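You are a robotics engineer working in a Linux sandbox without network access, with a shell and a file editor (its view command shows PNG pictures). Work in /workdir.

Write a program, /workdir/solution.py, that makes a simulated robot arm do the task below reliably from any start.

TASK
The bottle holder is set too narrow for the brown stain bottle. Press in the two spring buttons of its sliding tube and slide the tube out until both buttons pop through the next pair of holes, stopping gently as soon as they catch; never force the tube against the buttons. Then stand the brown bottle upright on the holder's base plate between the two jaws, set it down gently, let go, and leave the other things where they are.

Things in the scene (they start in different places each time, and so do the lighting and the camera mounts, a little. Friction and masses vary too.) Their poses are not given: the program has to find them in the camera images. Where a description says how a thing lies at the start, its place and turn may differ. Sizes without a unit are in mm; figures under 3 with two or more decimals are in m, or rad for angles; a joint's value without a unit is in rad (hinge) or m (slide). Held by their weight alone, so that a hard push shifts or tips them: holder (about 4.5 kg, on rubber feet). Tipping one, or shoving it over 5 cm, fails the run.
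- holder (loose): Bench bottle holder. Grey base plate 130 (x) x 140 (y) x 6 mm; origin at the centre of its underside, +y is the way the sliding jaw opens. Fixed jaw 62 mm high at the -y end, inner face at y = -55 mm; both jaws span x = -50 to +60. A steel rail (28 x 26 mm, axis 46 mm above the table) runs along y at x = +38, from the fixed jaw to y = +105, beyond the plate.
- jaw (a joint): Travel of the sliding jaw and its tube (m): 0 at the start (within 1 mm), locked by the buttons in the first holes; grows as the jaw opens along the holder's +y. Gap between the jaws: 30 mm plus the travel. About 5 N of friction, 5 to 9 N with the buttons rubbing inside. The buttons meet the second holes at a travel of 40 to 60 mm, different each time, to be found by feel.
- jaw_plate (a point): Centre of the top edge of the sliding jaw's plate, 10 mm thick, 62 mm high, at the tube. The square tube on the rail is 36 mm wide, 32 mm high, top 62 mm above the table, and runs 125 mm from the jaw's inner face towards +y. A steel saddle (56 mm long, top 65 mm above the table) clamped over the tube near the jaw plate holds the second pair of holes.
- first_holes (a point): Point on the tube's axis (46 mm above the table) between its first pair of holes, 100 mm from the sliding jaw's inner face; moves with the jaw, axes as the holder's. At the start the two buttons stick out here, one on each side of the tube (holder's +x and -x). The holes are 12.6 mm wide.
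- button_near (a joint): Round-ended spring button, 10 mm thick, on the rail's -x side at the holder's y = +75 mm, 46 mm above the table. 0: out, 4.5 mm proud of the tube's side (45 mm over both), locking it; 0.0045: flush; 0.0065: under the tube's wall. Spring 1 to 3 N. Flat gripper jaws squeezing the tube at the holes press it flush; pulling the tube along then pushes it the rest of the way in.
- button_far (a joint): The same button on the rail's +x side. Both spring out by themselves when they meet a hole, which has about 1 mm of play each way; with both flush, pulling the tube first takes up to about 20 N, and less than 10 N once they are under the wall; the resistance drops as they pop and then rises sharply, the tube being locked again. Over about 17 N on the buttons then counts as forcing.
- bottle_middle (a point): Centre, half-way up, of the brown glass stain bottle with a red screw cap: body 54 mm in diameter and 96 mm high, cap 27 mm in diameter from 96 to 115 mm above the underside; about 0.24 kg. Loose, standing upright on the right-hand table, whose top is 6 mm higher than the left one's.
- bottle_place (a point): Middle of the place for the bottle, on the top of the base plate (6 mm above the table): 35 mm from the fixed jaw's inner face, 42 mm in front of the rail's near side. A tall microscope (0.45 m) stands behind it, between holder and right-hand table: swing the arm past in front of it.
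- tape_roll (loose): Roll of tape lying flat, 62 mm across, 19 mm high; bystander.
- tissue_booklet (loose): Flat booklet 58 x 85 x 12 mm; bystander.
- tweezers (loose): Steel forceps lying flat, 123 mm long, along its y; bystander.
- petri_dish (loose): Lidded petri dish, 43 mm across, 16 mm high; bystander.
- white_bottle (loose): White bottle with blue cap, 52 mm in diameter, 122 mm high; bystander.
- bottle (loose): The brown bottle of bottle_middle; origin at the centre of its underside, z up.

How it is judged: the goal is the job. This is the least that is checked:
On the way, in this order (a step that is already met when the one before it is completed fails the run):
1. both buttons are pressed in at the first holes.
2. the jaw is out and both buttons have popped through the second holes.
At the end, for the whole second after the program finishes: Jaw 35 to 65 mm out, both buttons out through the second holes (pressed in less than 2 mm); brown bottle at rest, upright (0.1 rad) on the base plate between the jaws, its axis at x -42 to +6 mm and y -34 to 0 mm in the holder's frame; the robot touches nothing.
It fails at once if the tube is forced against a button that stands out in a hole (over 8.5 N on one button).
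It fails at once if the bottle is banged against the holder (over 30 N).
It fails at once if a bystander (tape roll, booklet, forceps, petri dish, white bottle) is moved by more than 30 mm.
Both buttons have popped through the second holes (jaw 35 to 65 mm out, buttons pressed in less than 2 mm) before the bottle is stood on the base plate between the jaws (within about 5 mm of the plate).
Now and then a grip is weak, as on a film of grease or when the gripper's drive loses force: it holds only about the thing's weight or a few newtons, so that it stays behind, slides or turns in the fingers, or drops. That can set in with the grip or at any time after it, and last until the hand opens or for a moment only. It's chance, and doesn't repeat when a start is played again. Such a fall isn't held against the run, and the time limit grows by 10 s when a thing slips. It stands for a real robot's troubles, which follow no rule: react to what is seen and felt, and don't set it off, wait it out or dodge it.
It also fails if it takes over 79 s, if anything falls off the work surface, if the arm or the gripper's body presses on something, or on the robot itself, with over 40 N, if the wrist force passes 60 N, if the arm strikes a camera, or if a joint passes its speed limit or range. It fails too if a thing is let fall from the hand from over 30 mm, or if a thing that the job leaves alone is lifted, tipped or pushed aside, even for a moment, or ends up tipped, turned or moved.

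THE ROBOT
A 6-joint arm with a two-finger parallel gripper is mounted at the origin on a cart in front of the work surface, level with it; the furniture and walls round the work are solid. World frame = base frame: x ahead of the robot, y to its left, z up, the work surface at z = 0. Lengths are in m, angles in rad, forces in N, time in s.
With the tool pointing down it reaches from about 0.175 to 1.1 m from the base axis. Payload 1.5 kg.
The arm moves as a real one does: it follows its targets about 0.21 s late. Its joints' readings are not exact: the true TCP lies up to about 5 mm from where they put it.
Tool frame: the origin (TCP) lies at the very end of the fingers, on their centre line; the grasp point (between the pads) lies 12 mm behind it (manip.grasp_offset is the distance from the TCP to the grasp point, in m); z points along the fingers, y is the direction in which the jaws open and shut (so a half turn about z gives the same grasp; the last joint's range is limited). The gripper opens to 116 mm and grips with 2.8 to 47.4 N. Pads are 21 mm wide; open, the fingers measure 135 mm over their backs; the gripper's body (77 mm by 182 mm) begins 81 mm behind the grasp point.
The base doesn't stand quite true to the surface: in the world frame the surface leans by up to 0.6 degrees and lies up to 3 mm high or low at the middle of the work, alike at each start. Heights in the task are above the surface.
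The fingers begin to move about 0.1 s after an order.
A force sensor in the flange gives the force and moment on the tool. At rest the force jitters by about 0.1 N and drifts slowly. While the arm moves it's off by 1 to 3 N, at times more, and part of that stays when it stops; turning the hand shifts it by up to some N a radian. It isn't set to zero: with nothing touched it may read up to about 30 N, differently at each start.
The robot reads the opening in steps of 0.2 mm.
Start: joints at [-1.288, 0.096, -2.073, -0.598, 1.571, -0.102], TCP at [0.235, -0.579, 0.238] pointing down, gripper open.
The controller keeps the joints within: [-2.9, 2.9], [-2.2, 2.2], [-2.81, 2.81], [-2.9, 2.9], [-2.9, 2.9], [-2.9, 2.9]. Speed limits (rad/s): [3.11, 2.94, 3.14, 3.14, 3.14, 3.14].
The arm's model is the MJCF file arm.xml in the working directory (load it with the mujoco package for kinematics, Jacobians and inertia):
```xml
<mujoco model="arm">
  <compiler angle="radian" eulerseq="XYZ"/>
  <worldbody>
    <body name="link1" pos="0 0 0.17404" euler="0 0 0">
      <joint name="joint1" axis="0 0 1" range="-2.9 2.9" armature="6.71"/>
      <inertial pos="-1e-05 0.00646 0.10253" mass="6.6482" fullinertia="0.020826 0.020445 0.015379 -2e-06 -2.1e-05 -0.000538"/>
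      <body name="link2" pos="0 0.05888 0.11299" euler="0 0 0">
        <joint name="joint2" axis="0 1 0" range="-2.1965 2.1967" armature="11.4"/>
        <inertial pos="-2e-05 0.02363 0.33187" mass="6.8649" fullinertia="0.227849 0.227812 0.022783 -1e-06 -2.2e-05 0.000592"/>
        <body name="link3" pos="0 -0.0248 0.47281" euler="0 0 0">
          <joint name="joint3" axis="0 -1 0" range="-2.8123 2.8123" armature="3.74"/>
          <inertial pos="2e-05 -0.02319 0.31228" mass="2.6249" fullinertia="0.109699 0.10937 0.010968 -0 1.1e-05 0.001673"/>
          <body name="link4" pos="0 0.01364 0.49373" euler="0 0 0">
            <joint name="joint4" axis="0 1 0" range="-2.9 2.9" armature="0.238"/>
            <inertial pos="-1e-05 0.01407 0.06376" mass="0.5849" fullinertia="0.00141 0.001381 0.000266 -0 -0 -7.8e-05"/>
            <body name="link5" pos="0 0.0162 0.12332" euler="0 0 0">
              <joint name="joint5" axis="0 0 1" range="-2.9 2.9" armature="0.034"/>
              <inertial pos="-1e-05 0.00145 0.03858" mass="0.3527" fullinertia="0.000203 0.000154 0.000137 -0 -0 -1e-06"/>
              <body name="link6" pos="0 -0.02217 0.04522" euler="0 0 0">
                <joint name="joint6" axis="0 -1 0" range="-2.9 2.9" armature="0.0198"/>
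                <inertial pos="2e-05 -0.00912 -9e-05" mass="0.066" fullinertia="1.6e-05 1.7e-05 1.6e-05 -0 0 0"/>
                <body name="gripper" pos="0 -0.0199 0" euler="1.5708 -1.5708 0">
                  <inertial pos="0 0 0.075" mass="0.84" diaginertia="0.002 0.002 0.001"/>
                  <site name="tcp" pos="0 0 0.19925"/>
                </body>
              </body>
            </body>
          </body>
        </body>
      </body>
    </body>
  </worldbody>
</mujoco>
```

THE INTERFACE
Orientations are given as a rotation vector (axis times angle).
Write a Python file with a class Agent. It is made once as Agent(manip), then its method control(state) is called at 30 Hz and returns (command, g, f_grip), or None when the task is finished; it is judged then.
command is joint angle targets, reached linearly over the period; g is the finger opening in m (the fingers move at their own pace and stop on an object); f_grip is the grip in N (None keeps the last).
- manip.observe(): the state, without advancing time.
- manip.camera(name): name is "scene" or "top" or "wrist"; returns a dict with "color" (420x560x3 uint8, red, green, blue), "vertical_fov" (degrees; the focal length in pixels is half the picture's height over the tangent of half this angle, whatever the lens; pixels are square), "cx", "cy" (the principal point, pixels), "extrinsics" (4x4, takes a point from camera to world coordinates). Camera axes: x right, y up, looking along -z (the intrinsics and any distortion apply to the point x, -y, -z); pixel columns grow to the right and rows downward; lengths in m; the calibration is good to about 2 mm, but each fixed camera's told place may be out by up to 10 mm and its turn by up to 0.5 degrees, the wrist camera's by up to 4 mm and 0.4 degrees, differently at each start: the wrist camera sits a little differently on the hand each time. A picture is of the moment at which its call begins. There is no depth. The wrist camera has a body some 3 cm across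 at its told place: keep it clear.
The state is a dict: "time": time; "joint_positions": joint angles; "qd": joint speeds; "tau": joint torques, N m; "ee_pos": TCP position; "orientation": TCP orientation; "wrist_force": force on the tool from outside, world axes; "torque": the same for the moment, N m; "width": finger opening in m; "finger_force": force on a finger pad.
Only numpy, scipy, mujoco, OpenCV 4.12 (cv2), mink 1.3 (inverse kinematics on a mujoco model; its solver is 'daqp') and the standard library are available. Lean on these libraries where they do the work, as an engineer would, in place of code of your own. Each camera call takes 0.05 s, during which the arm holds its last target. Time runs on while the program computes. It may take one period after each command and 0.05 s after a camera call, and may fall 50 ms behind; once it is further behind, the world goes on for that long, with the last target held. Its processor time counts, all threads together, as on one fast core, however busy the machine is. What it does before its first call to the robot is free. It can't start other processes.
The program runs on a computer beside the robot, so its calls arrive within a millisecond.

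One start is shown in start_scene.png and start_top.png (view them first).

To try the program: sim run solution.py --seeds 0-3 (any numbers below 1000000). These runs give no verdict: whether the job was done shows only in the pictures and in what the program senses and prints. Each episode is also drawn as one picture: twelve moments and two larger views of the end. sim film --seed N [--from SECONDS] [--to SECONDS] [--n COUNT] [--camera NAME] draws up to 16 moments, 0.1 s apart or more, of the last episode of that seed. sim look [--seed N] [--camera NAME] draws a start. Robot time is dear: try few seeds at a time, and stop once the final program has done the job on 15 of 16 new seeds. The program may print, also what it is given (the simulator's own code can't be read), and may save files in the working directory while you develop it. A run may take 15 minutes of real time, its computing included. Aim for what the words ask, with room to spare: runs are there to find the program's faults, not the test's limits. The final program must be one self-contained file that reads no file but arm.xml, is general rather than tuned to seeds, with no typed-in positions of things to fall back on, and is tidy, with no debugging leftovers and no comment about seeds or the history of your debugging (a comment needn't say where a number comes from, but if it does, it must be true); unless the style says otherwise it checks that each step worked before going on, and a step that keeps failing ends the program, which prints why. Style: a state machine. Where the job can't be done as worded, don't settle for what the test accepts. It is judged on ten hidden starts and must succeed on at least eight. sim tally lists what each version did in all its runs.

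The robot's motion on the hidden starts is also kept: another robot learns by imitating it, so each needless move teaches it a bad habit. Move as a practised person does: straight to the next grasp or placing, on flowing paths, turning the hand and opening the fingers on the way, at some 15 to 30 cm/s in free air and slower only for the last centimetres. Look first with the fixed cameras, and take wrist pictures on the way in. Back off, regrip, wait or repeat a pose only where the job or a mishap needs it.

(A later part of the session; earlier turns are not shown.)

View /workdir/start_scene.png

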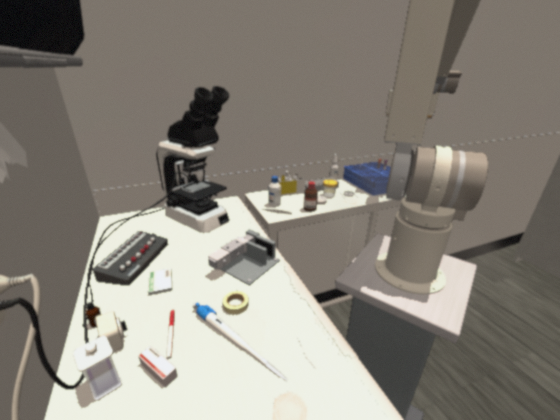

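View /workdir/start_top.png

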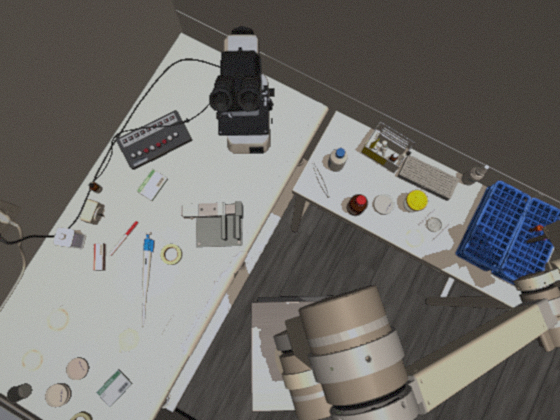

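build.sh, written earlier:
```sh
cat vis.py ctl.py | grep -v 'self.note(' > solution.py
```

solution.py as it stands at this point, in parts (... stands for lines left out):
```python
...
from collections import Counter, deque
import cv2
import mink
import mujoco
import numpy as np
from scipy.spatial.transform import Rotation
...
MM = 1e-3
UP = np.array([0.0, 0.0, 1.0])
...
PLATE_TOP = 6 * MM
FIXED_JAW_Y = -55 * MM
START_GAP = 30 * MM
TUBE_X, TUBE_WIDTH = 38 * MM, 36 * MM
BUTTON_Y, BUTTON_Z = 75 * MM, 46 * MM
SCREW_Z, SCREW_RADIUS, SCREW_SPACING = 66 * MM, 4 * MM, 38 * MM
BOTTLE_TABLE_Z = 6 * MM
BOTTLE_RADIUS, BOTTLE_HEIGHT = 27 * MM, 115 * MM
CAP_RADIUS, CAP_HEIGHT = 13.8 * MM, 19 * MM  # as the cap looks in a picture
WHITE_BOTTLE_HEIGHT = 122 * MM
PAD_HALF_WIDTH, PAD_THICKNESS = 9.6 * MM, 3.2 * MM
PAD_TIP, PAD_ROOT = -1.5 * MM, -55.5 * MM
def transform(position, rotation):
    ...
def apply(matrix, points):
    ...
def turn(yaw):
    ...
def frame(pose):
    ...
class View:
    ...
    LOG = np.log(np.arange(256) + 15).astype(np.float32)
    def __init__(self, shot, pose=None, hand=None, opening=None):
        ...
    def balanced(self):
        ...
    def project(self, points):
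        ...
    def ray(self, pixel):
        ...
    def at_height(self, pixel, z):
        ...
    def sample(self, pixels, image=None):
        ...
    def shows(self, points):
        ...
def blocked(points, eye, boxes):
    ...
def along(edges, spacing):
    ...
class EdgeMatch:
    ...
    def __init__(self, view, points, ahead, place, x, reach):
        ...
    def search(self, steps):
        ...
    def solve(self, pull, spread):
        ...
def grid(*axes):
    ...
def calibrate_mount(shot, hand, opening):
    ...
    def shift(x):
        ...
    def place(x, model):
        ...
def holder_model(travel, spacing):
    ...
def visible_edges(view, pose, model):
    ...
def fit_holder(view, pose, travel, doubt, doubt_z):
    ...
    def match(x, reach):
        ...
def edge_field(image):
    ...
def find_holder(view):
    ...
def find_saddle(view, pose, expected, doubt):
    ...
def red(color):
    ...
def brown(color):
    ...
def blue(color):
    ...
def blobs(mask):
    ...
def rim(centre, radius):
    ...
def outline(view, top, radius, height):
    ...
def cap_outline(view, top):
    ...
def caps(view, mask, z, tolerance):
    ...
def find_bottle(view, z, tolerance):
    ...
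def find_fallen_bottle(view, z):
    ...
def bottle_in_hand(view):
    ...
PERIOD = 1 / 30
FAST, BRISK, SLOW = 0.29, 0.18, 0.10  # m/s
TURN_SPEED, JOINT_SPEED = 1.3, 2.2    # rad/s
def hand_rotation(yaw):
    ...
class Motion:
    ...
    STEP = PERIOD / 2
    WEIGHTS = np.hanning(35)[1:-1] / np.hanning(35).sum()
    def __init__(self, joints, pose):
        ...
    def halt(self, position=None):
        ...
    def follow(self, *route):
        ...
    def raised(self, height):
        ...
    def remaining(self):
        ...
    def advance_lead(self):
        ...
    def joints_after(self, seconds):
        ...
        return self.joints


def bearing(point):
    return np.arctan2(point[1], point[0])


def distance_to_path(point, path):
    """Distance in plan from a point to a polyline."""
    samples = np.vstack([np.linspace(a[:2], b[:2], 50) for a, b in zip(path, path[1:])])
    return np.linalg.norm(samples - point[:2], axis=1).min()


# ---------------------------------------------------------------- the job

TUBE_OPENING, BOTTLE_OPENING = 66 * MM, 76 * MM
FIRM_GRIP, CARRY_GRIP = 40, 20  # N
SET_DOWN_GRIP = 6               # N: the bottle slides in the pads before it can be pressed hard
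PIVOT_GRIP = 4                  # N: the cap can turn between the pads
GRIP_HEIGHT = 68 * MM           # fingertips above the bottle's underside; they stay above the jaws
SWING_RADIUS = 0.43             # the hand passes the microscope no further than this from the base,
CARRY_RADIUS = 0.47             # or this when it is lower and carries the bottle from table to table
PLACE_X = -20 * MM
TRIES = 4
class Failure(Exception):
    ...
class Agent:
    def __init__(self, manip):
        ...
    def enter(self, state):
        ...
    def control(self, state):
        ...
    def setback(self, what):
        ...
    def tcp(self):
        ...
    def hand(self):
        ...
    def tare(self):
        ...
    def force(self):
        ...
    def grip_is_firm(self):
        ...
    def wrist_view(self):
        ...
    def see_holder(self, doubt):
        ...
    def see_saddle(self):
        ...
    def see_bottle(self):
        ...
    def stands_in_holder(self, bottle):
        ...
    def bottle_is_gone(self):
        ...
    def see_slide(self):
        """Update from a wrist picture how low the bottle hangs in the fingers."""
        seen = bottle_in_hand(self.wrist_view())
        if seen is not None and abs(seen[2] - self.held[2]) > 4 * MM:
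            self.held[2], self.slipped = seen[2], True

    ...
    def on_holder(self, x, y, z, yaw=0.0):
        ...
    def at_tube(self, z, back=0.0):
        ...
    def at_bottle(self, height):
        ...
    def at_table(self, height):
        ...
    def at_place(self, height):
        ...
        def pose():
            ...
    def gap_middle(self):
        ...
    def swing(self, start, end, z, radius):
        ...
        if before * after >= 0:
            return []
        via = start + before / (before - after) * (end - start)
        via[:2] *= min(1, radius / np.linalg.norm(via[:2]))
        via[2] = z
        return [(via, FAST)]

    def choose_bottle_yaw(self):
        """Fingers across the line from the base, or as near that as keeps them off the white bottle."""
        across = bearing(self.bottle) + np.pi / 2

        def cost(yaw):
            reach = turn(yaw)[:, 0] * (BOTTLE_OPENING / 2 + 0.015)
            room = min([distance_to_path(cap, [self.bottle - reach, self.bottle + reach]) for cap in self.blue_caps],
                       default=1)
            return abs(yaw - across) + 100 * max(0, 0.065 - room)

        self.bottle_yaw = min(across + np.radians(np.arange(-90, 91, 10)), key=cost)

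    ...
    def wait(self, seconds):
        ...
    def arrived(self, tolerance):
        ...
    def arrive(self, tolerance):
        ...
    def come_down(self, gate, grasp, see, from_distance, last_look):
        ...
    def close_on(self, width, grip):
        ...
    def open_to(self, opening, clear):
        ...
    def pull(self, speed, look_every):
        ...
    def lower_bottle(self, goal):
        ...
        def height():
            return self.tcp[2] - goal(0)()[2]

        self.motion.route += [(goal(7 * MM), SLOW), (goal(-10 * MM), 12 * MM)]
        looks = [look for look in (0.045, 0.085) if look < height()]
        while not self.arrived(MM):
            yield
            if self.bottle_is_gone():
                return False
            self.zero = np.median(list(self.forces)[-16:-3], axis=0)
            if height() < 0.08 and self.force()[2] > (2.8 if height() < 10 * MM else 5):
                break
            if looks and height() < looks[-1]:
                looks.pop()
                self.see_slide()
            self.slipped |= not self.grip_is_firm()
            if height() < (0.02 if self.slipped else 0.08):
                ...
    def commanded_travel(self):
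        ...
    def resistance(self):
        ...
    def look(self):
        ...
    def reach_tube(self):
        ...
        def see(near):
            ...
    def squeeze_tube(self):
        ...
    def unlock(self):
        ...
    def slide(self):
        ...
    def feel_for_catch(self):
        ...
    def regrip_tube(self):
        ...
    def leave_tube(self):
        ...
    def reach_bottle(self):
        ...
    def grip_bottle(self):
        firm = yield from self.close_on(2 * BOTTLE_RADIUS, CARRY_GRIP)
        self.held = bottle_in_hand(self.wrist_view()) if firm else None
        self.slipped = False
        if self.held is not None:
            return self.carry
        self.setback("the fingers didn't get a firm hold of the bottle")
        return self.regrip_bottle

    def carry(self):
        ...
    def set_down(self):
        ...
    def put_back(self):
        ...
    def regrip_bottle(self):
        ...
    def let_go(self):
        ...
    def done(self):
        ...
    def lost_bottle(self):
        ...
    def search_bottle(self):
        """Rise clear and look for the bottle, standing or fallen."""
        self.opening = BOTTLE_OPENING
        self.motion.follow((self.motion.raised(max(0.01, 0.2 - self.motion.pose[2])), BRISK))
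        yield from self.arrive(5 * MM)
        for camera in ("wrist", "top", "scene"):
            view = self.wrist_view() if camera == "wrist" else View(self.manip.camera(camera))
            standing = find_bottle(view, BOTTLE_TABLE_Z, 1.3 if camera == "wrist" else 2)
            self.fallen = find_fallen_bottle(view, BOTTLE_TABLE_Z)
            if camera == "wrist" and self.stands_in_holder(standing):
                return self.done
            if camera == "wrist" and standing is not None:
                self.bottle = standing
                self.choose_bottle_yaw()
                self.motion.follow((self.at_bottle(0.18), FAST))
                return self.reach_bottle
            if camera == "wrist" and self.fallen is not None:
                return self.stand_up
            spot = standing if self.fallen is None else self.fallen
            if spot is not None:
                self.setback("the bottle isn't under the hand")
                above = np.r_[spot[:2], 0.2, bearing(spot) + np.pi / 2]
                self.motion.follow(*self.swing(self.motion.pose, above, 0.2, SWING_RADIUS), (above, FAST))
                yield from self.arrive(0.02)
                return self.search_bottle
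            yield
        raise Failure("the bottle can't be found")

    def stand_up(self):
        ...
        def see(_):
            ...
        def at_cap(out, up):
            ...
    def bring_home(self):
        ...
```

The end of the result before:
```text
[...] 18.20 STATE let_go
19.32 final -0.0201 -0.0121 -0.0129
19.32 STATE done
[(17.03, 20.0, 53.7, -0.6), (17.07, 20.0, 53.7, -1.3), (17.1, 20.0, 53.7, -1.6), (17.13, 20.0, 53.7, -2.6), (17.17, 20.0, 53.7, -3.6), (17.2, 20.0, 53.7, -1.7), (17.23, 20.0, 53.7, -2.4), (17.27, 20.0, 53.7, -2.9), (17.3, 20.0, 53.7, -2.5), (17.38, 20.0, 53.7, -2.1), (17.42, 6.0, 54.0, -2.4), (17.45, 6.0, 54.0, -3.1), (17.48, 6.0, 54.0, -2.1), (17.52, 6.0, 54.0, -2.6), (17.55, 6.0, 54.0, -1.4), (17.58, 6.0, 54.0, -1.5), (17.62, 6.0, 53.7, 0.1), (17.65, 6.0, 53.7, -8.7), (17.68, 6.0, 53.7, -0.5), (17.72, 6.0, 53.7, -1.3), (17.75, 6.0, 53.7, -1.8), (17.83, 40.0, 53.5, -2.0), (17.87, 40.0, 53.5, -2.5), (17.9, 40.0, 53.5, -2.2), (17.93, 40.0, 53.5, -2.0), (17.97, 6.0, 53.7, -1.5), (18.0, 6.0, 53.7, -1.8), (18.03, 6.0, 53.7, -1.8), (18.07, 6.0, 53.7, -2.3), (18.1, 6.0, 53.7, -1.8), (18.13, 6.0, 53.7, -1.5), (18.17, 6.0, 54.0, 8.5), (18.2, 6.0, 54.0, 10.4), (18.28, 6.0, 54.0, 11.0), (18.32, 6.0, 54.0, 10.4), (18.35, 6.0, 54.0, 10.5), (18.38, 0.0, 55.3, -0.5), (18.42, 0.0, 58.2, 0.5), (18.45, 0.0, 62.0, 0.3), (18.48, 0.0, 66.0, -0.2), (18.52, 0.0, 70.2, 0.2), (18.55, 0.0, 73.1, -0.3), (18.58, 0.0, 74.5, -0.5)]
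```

```bash
cd /workdir; python - <<'E'
s=open('ctl.py').read()
def rep(a,b):
    global s
    assert s.count(a)==1,(s.count(a),a); s=s.replace(a,b)
rep("if height() < (0.02 if self.slipped else 0.08):","if height() < 0.02:")
rep('''        if seen is not None and abs(seen[2] - self.held[2]) > 4 * MM:
            self.held[2], self.slipped = seen[2], True
''','''        if seen is None:
            return
        # A slide makes the cap smaller and moves it in the picture; only what both show is believed.
        sight = seen - BOTTLE_HEIGHT * UP - self.mount[:3, 3]
        by_size = seen[2] - self.held[2]
        by_place = by_size + (self.held[0] - seen[0]) * sight[2] / sight[0]
        slide = np.median([0, by_size, by_place])
        if abs(slide) > 4 * MM:
            self.held[2] += slide
            self.slipped = True
''')
rep('''        self.held = bottle_in_hand(self.wrist_view()) if firm else None
        self.slipped = False
        self.note('held', self.held)
        if self.held is not None:
            return self.carry
        self.setback("the fingers didn't get a firm hold of the bottle")
        return self.regrip_bottle
''','''        if not firm:
            self.setback("the fingers didn't get a firm hold of the bottle")
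            return self.regrip_bottle
        expected, seen = apply(np.linalg.inv(self.hand()), self.bottle), bottle_in_hand(self.wrist_view())
        self.note('held', seen)
        self.held = seen if seen is not None and np.linalg.norm(seen - expected) < 7 * MM else expected
        self.slipped = False
        return self.carry
''')
rep('''                above = np.r_[spot[:2], 0.2, bearing(spot) + np.pi / 2]
''','''                above = self.lookout(spot)
''')
rep('''    def choose_bottle_yaw(self):''','''    def lookout(self, spot):
        """A pose from which to look at a spot: the nearest one above the clear way from bottle to holder."""
        start, end = np.r_[self.bottle if self.home is None else self.home, 0], self.holder
        point = nearest_on_path(spot, [start, *(via for via, _ in self.swing(start, end, 0, SWING_RADIUS)), end])
        return np.r_[point, 0.2, bearing(point) + np.pi / 2]

    def choose_bottle_yaw(self):''')
rep('''def distance_to_path(point, path):
    """Distance in plan from a point to a polyline."""
''','''def nearest_on_path(point, path):
    """The point of a polyline that is nearest in plan to the given one."""
''')
rep('''    return np.linalg.norm(samples - point[:2], axis=1).min()
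''','''    return samples[np.linalg.norm(samples - point[:2], axis=1).argmin()]


def distance_to_path(point, path):
    return np.linalg.norm(nearest_on_path(point, path) - point[:2])
''')
open('ctl.py','w').write(s)
E
sed -i 's/STOP = True/STOP = False/' devtail.py
cat > cfg.py <<'E'
IDS[18431]=106
INJECT = {3: (lambda s: s.sname == 'carry', 'behind', 99),
          1: (lambda s: s.sname == 'carry' and s.tcp[1] > .08, 'drop', .25)}
E
sh goi.sh 106,3,1 | grep -v drawn; python summ.py 106 3 1 | grep -v -E "holder|micro"
```

```text
seed 106: ran (19.75 s)
  peaks (forces smoothed over 0.04 s; joint_speed as a share of its limit): {'wrist_N': 15.51, 'joint_speed': 0.38}
  printed:
    Done: the jaw is locked 58 mm out and the bottle stands between the jaws.
    id 18431
seed 3: ran (21.34 s, 0.09 s of it while the program computed)
  peaks (forces smoothed over 0.04 s; joint_speed as a share of its limit): {'wrist_N': 13.34, 'joint_speed': 0.42}
  printed:
    inject behind 13.18 [ 0.522 -0.107  0.075]
    13.6 s: the bottle is slipping
    Done: the jaw is locked 54 mm out and the bottle stands between the jaws.
    id 87278
seed 1: ran (42.4 s, 0.05 s of it while the program computed)
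  peaks (forces smoothed over 0.04 s; joint_speed as a share of its limit): {'wrist_N': 15.14, 'joint_speed': 0.38}
  printed:
    inject drop 17.38 [0.466 0.082 0.172]
    17.6 s: the bottle fell out of the hand
    18.4 s: the bottle isn't under the hand
    19.8 s: the bottle has fallen over
    33.8 s: the bottle is slipping
    Done: the jaw is locked 54 mm out and the bottle stands between the jaws.
    id 40468
3 run
== 106 look@0.0 reach_tube@0.1 squeeze_tube@4.8 unlock@5.2 slide@6.0 feel_for_catch@7.2 leave_tube@8.7 reach_bottle@9.8 grip_bottle@12.9 carry@13.3 set_down@15.2 let_go@17.1 done@18.3
  pull max 14.6 10.7 x -6.3 5.9 z -10.2 11.2 catch [array([7.7443, 0.0016])] slip 0.0008
  bottle [array([ 0.4999, -0.2214,  0.006 ]), array([ 0.4993, -0.2216,  0.006 ])] held [[1.7, 0.5, 66.8], [2.5, 0.5, 67.3], [2.6, 0.5, 66.9], [1.8, 0.4, 66.3], [1.5, 0.4, 66.6], [1.9, 0.2, 66.9], [1.3, 0.5, 66.7], [1.5, 0.5, 66.8]]
  down (np.float64(0.5), array([0.3, 0. ]), array([-1. , -0.6,  4.6]), 6.0) maxdev 4.4 noise 1.4 final [array([-0.0204, -0.0101, -0.0108])]
== 3 look@0.0 reach_tube@0.2 squeeze_tube@5.0 unlock@5.5 slide@6.1 feel_for_catch@7.2 leave_tube@8.8 reach_bottle@9.9 grip_bottle@12.7 carry@13.1 put_back@13.6 regrip_bottle@13.9 grip_bottle@14.8 carry@15.2 set_down@16.8 let_go@18.7 done@19.9
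  pull max 12.3 10.6 x -4.1 2.2 z -5.3 5.8 catch [array([7.7455, 0.0014])] slip 0.0008
  bottle [array([ 0.5217, -0.1068,  0.006 ]), array([ 0.5213, -0.1067,  0.006 ]), array([ 0.5214, -0.1067,  0.006 ])] held [[1.8, 0.4, 81.0], [5.5, 0.8, 72.8], [2.7, 1.1, 81.0], [2.4, 0.4, 65.6], [3.1, 0.4, 65.7], [2.5, 0.3, 65.4], [1.4, 0.4, 65.2], [1.1, 0.6, 65.6], [1.7, 0.5, 66.2], [2.0, 0.5, 66.2], [2.0, 0.6, 66.2]]
  down (np.float64(1.7), array([0.6, 0.3]), array([-1.6,  0.4,  7.1]), 6.0) maxdev 3.5 noise 1.7 final [array([-0.0205, -0.0123, -0.0131])]
== 1 look@0.0 reach_tube@0.2 squeeze_tube@5.3 unlock@5.8 slide@6.8 feel_for_catch@7.8 leave_tube@10.3 reach_bottle@11.4 grip_bottle@14.9 carry@15.3 lost_bottle@17.6 search_bottle@17.6 search_bottle@19.2 stand_up@19.8 bring_home@24.8 search_bottle@30.4 reach_bottle@31.4 grip_bottle@33.0 carry@33.3 put_back@33.8 regrip_bottle@34.1 grip_bottle@35.1 carry@35.5 set_down@37.9 let_go@39.8 done@40.9
  pull max 11.8 10.8 x -4.0 6.4 z -7.6 12.2 catch [array([8.0919, 0.0012])] slip 0.0005
  bottle [array([ 0.4823, -0.2529,  0.006 ]), array([ 0.4816, -0.2527,  0.006 ]), array([ 0.4953, -0.2608,  0.006 ]), array([ 0.4953, -0.2612,  0.006 ]), array([ 0.4942, -0.2607,  0.006 ])] held [[1.3, 0.4, 67.6], [2.2, 0.5, 67.9], [2.1, 0.5, 68.0], [1.6, 0.4, 66.8], [1.4, 0.4, 67.2], [1.7, 0.4, 67.5], [-0.1, -0.2, 97.0], [1.1, 0.4, 96.6], [0.9, 0.4, 97.0], [0.5, 0.5, 96.0], [1.4, 0.4, 79.6], [2.2, 0.3, 73.3], [1.1, 0.2, 80.2], [0.6, 0.4, 67.6], [1.5, 0.5, 67.6], [1.0, 0.4, 68.0], [0.4, 0.3, 67.0], [0.3, 0.4, 67.3], [0.5, 0.3, 67.9], [1.0, 0.3, 67.6], [0.8, 0.4, 67.3], [0.6, 0.5, 67.4]]
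  down (np.float64(1.2), array([0.5, 0.2]), array([-0.7,  0.3,  6.8]), 6.0) maxdev 4.1 noise 11.2 final [array([-0.1352, -0.5938, -0.0132]), array([-0.0203, -0.0127, -0.0132])]
```

```bash
cd /workdir; sh build.sh; grep -n -i -E "note\(|seed|debug" solution.py; awk 'length>120' solution.py; sim run solution.py --seeds 200-207 | grep -v -E "printed"
```

```text
seed 200: ran (19.57 s, 0.07 s of it while the program computed)
  peaks (forces smoothed over 0.04 s; joint_speed as a share of its limit): {'wrist_N': 19.85, 'joint_speed': 0.43}
    Done: the jaw is locked 51 mm out and the bottle stands between the jaws.
seed 201: ran (18.62 s)
  peaks (forces smoothed over 0.04 s; joint_speed as a share of its limit): {'wrist_N': 14.85, 'joint_speed': 0.48}
    Done: the jaw is locked 51 mm out and the bottle stands between the jaws.
seed 202: ran (19.82 s)
  peaks (forces smoothed over 0.04 s; joint_speed as a share of its limit): {'wrist_N': 16.69, 'joint_speed': 0.36}
    Done: the jaw is locked 53 mm out and the bottle stands between the jaws.
seed 203: ran (21.36 s, 0.07 s of it while the program computed)
  peaks (forces smoothed over 0.04 s; joint_speed as a share of its limit): {'wrist_N': 22.56, 'joint_speed': 0.4}
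    Done: the jaw is locked 45 mm out and the bottle stands between the jaws.
seed 204: ran (19.42 s, 0.07 s of it while the program computed)
  peaks (forces smoothed over 0.04 s; joint_speed as a share of its limit): {'wrist_N': 17.08, 'joint_speed': 0.44}
    Done: the jaw is locked 58 mm out and the bottle stands between the jaws.
seed 205: ran (20.62 s, 0.05 s of it while the program computed)
  peaks (forces smoothed over 0.04 s; joint_speed as a share of its limit): {'wrist_N': 16.2, 'joint_speed': 0.4}
    Done: the jaw is locked 59 mm out and the bottle stands between the jaws.
seed 206: ran (19.83 s, 0.08 s of it while the program computed)
  peaks (forces smoothed over 0.04 s; joint_speed as a share of its limit): {'wrist_N': 17.94, 'joint_speed': 0.39}
    Done: the jaw is locked 48 mm out and the bottle stands between the jaws.
seed 207: ran (19.47 s, 0.1 s of it while the program computed)
  peaks (forces smoothed over 0.04 s; joint_speed as a share of its limit): {'wrist_N': 13.72, 'joint_speed': 0.4}
    Done: the jaw is locked 52 mm out and the bottle stands between the jaws.
seed 200 drawn, picture: /workdir/pics/film_70_200.png
seed 201 drawn, picture: /workdir/pics/film_70_201.png
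seed 202 drawn, picture: /workdir/pics/film_70_202.png
seed 203 drawn, picture: /workdir/pics/film_70_203.png
seed 204 drawn, picture: /workdir/pics/film_70_204.png
seed 205 drawn, picture: /workdir/pics/film_70_205.png
seed 206 drawn, picture: /workdir/pics/film_70_206.png
seed 207 drawn, picture: /workdir/pics/film_70_207.png
8 run
```

```bash
cd /workdir; sim run solution.py --seeds 208-215 | grep -v -E "printed|drawn"; python - <<'E'
import cv2,glob,numpy as np
w=[];t=[]
for s in range(200,216):
    im=cv2.imread(sorted(glob.glob(f'pics/film_*_{s}.png'))[-1]);a=im[675+90:675+320,60:440].copy();cv2.putText(a,str(s),(4,18),0,.6,(0,0,255),2);w.append(cv2.resize(a,None,fx=1.3,fy=1.3));t.append(im[675+90:675+340,700:1080])
g=lambda x:np.vstack([np.hstack(x[i:i+4]) for i in range(0,16,4)])
cv2.imwrite('d/a.png',g(w));cv2.imwrite('d/b.png',g(t))
E
sim tally | tail -20
```

View /workdir/d/a.png

View /workdir/d/b.png

```text
seed 208: ran (19.63 s)
  peaks (forces smoothed over 0.04 s; joint_speed as a share of its limit): {'wrist_N': 15.27, 'joint_speed': 0.38}
    Done: the jaw is locked 50 mm out and the bottle stands between the jaws.
seed 209: ran (19.42 s, 0.07 s of it while the program computed)
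  peaks (forces smoothed over 0.04 s; joint_speed as a share of its limit): {'wrist_N': 15.0, 'joint_speed': 0.39}
    Done: the jaw is locked 54 mm out and the bottle stands between the jaws.
seed 210: ran (19.6 s)
  peaks (forces smoothed over 0.04 s; joint_speed as a share of its limit): {'wrist_N': 13.0, 'joint_speed': 0.35}
    Done: the jaw is locked 51 mm out and the bottle stands between the jaws.
seed 211: ran (18.65 s)
  peaks (forces smoothed over 0.04 s; joint_speed as a share of its limit): {'wrist_N': 14.14, 'joint_speed': 0.4}
    Done: the jaw is locked 42 mm out and the bottle stands between the jaws.
seed 212: ran (19.85 s)
  peaks (forces smoothed over 0.04 s; joint_speed as a share of its limit): {'wrist_N': 15.23, 'joint_speed': 0.38}
    Done: the jaw is locked 60 mm out and the bottle stands between the jaws.
seed 213: ran (18.41 s, 0.06 s of it while the program computed)
  peaks (forces smoothed over 0.04 s; joint_speed as a share of its limit): {'wrist_N': 16.46, 'joint_speed': 0.49}
    Done: the jaw is locked 45 mm out and the bottle stands between the jaws.
seed 214: ran (19.43 s)
  peaks (forces smoothed over 0.04 s; joint_speed as a share of its limit): {'wrist_N': 16.36, 'joint_speed': 0.35}
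    Done: the jaw is locked 46 mm out and the bottle stands between the jaws.
seed 215: ran (20.0 s, 0.07 s of it while the program computed)
  peaks (forces smoothed over 0.04 s; joint_speed as a share of its limit): {'wrist_N': 15.58, 'joint_speed': 0.35}
    Done: the jaw is locked 60 mm out and the bottle stands between the jaws.
8 run
versions 1-3: 21 runs
version 4, dev.py: 1 runs, on seeds 0; peak wrist force 37 N, highest fall 0 mm, largest shift of a thing to be left alone 0 mm
version 5, dev.py: 2 runs, on seeds 0-1; peak wrist force 18 N, highest fall 0 mm, largest shift of a thing to be left alone 0 mm
version 6, dev.py: 8 runs, on seeds 2-9; peak wrist force 24 N, highest fall 0 mm, largest shift of a thing to be left alone 0 mm
version 7, dev.py: 6 runs, on seeds 0-5; peak wrist force 60 N, highest fall 60 mm, largest shift of a thing to be left alone 0 mm
version 8, dev.py: 4 runs, on seeds 0,4-5,7; peak wrist force 61 N, highest fall 783 mm, largest shift of a thing to be left alone 0 mm
version 9, dev.py: 4 runs, on seeds 0-1,4,8; peak wrist force 67 N, highest fall 84 mm, largest shift of a thing to be left alone 0 mm
version 10, dev.py: 2 runs, on seeds 1,4; peak wrist force 29 N, highest fall 61 mm, largest shift of a thing to be left alone 0 mm
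version 11, dev.py: 1 runs, on seeds 3; peak wrist force 14 N, highest fall 0 mm, largest shift of a thing to be left alone 0 mm
version 12, solution.py: 8 runs, on seeds 100-107; peak wrist force 22 N, highest fall 5 mm, largest shift of a thing to be left alone 0 mm
version 13, dev.py: 2 runs, on seeds 106-107; peak wrist force 16 N, highest fall 0 mm, largest shift of a thing to be left alone 0 mm
version 14, dev.py: 3 runs, on seeds 1,3,106; peak wrist force 16 N, highest fall 70 mm, largest shift of a thing to be left alone 0 mm
version 15, solution.py as it stands: 16 runs, on seeds 200-215; peak wrist force 23 N, highest fall 0 mm, largest shift of a thing to be left alone 0 mm
```

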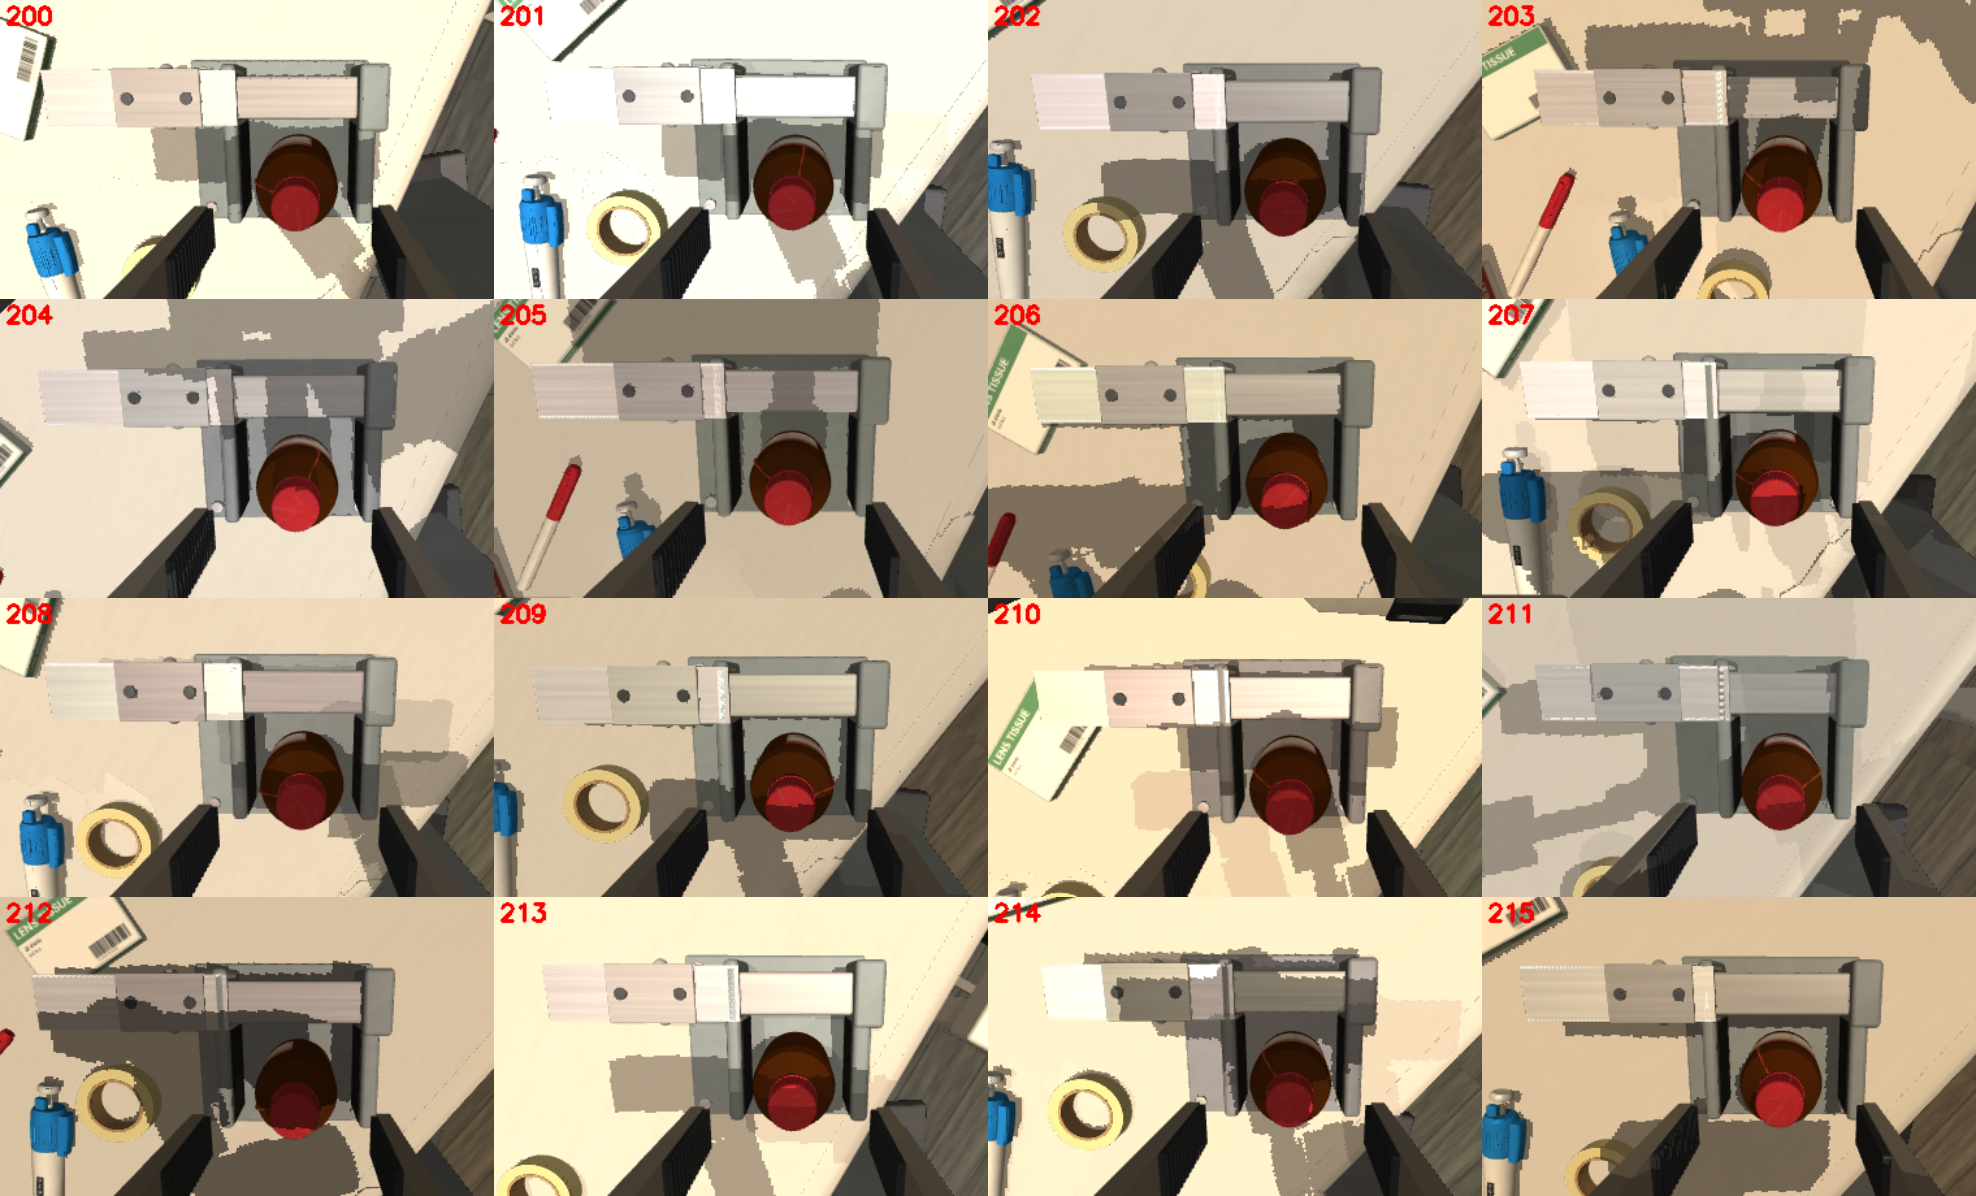

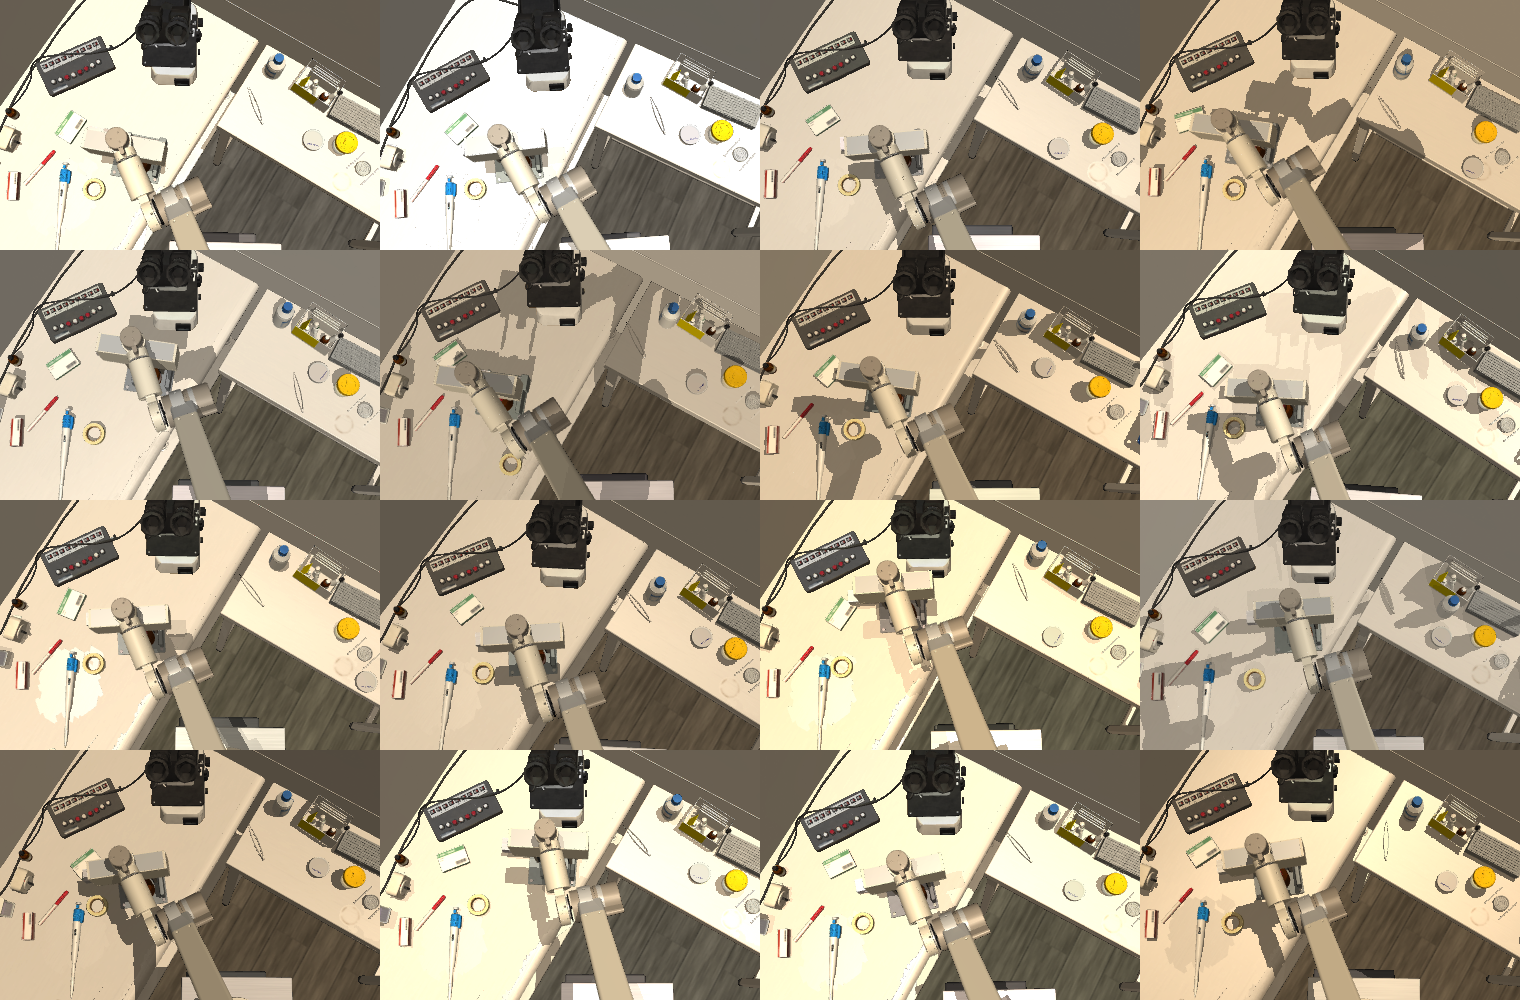

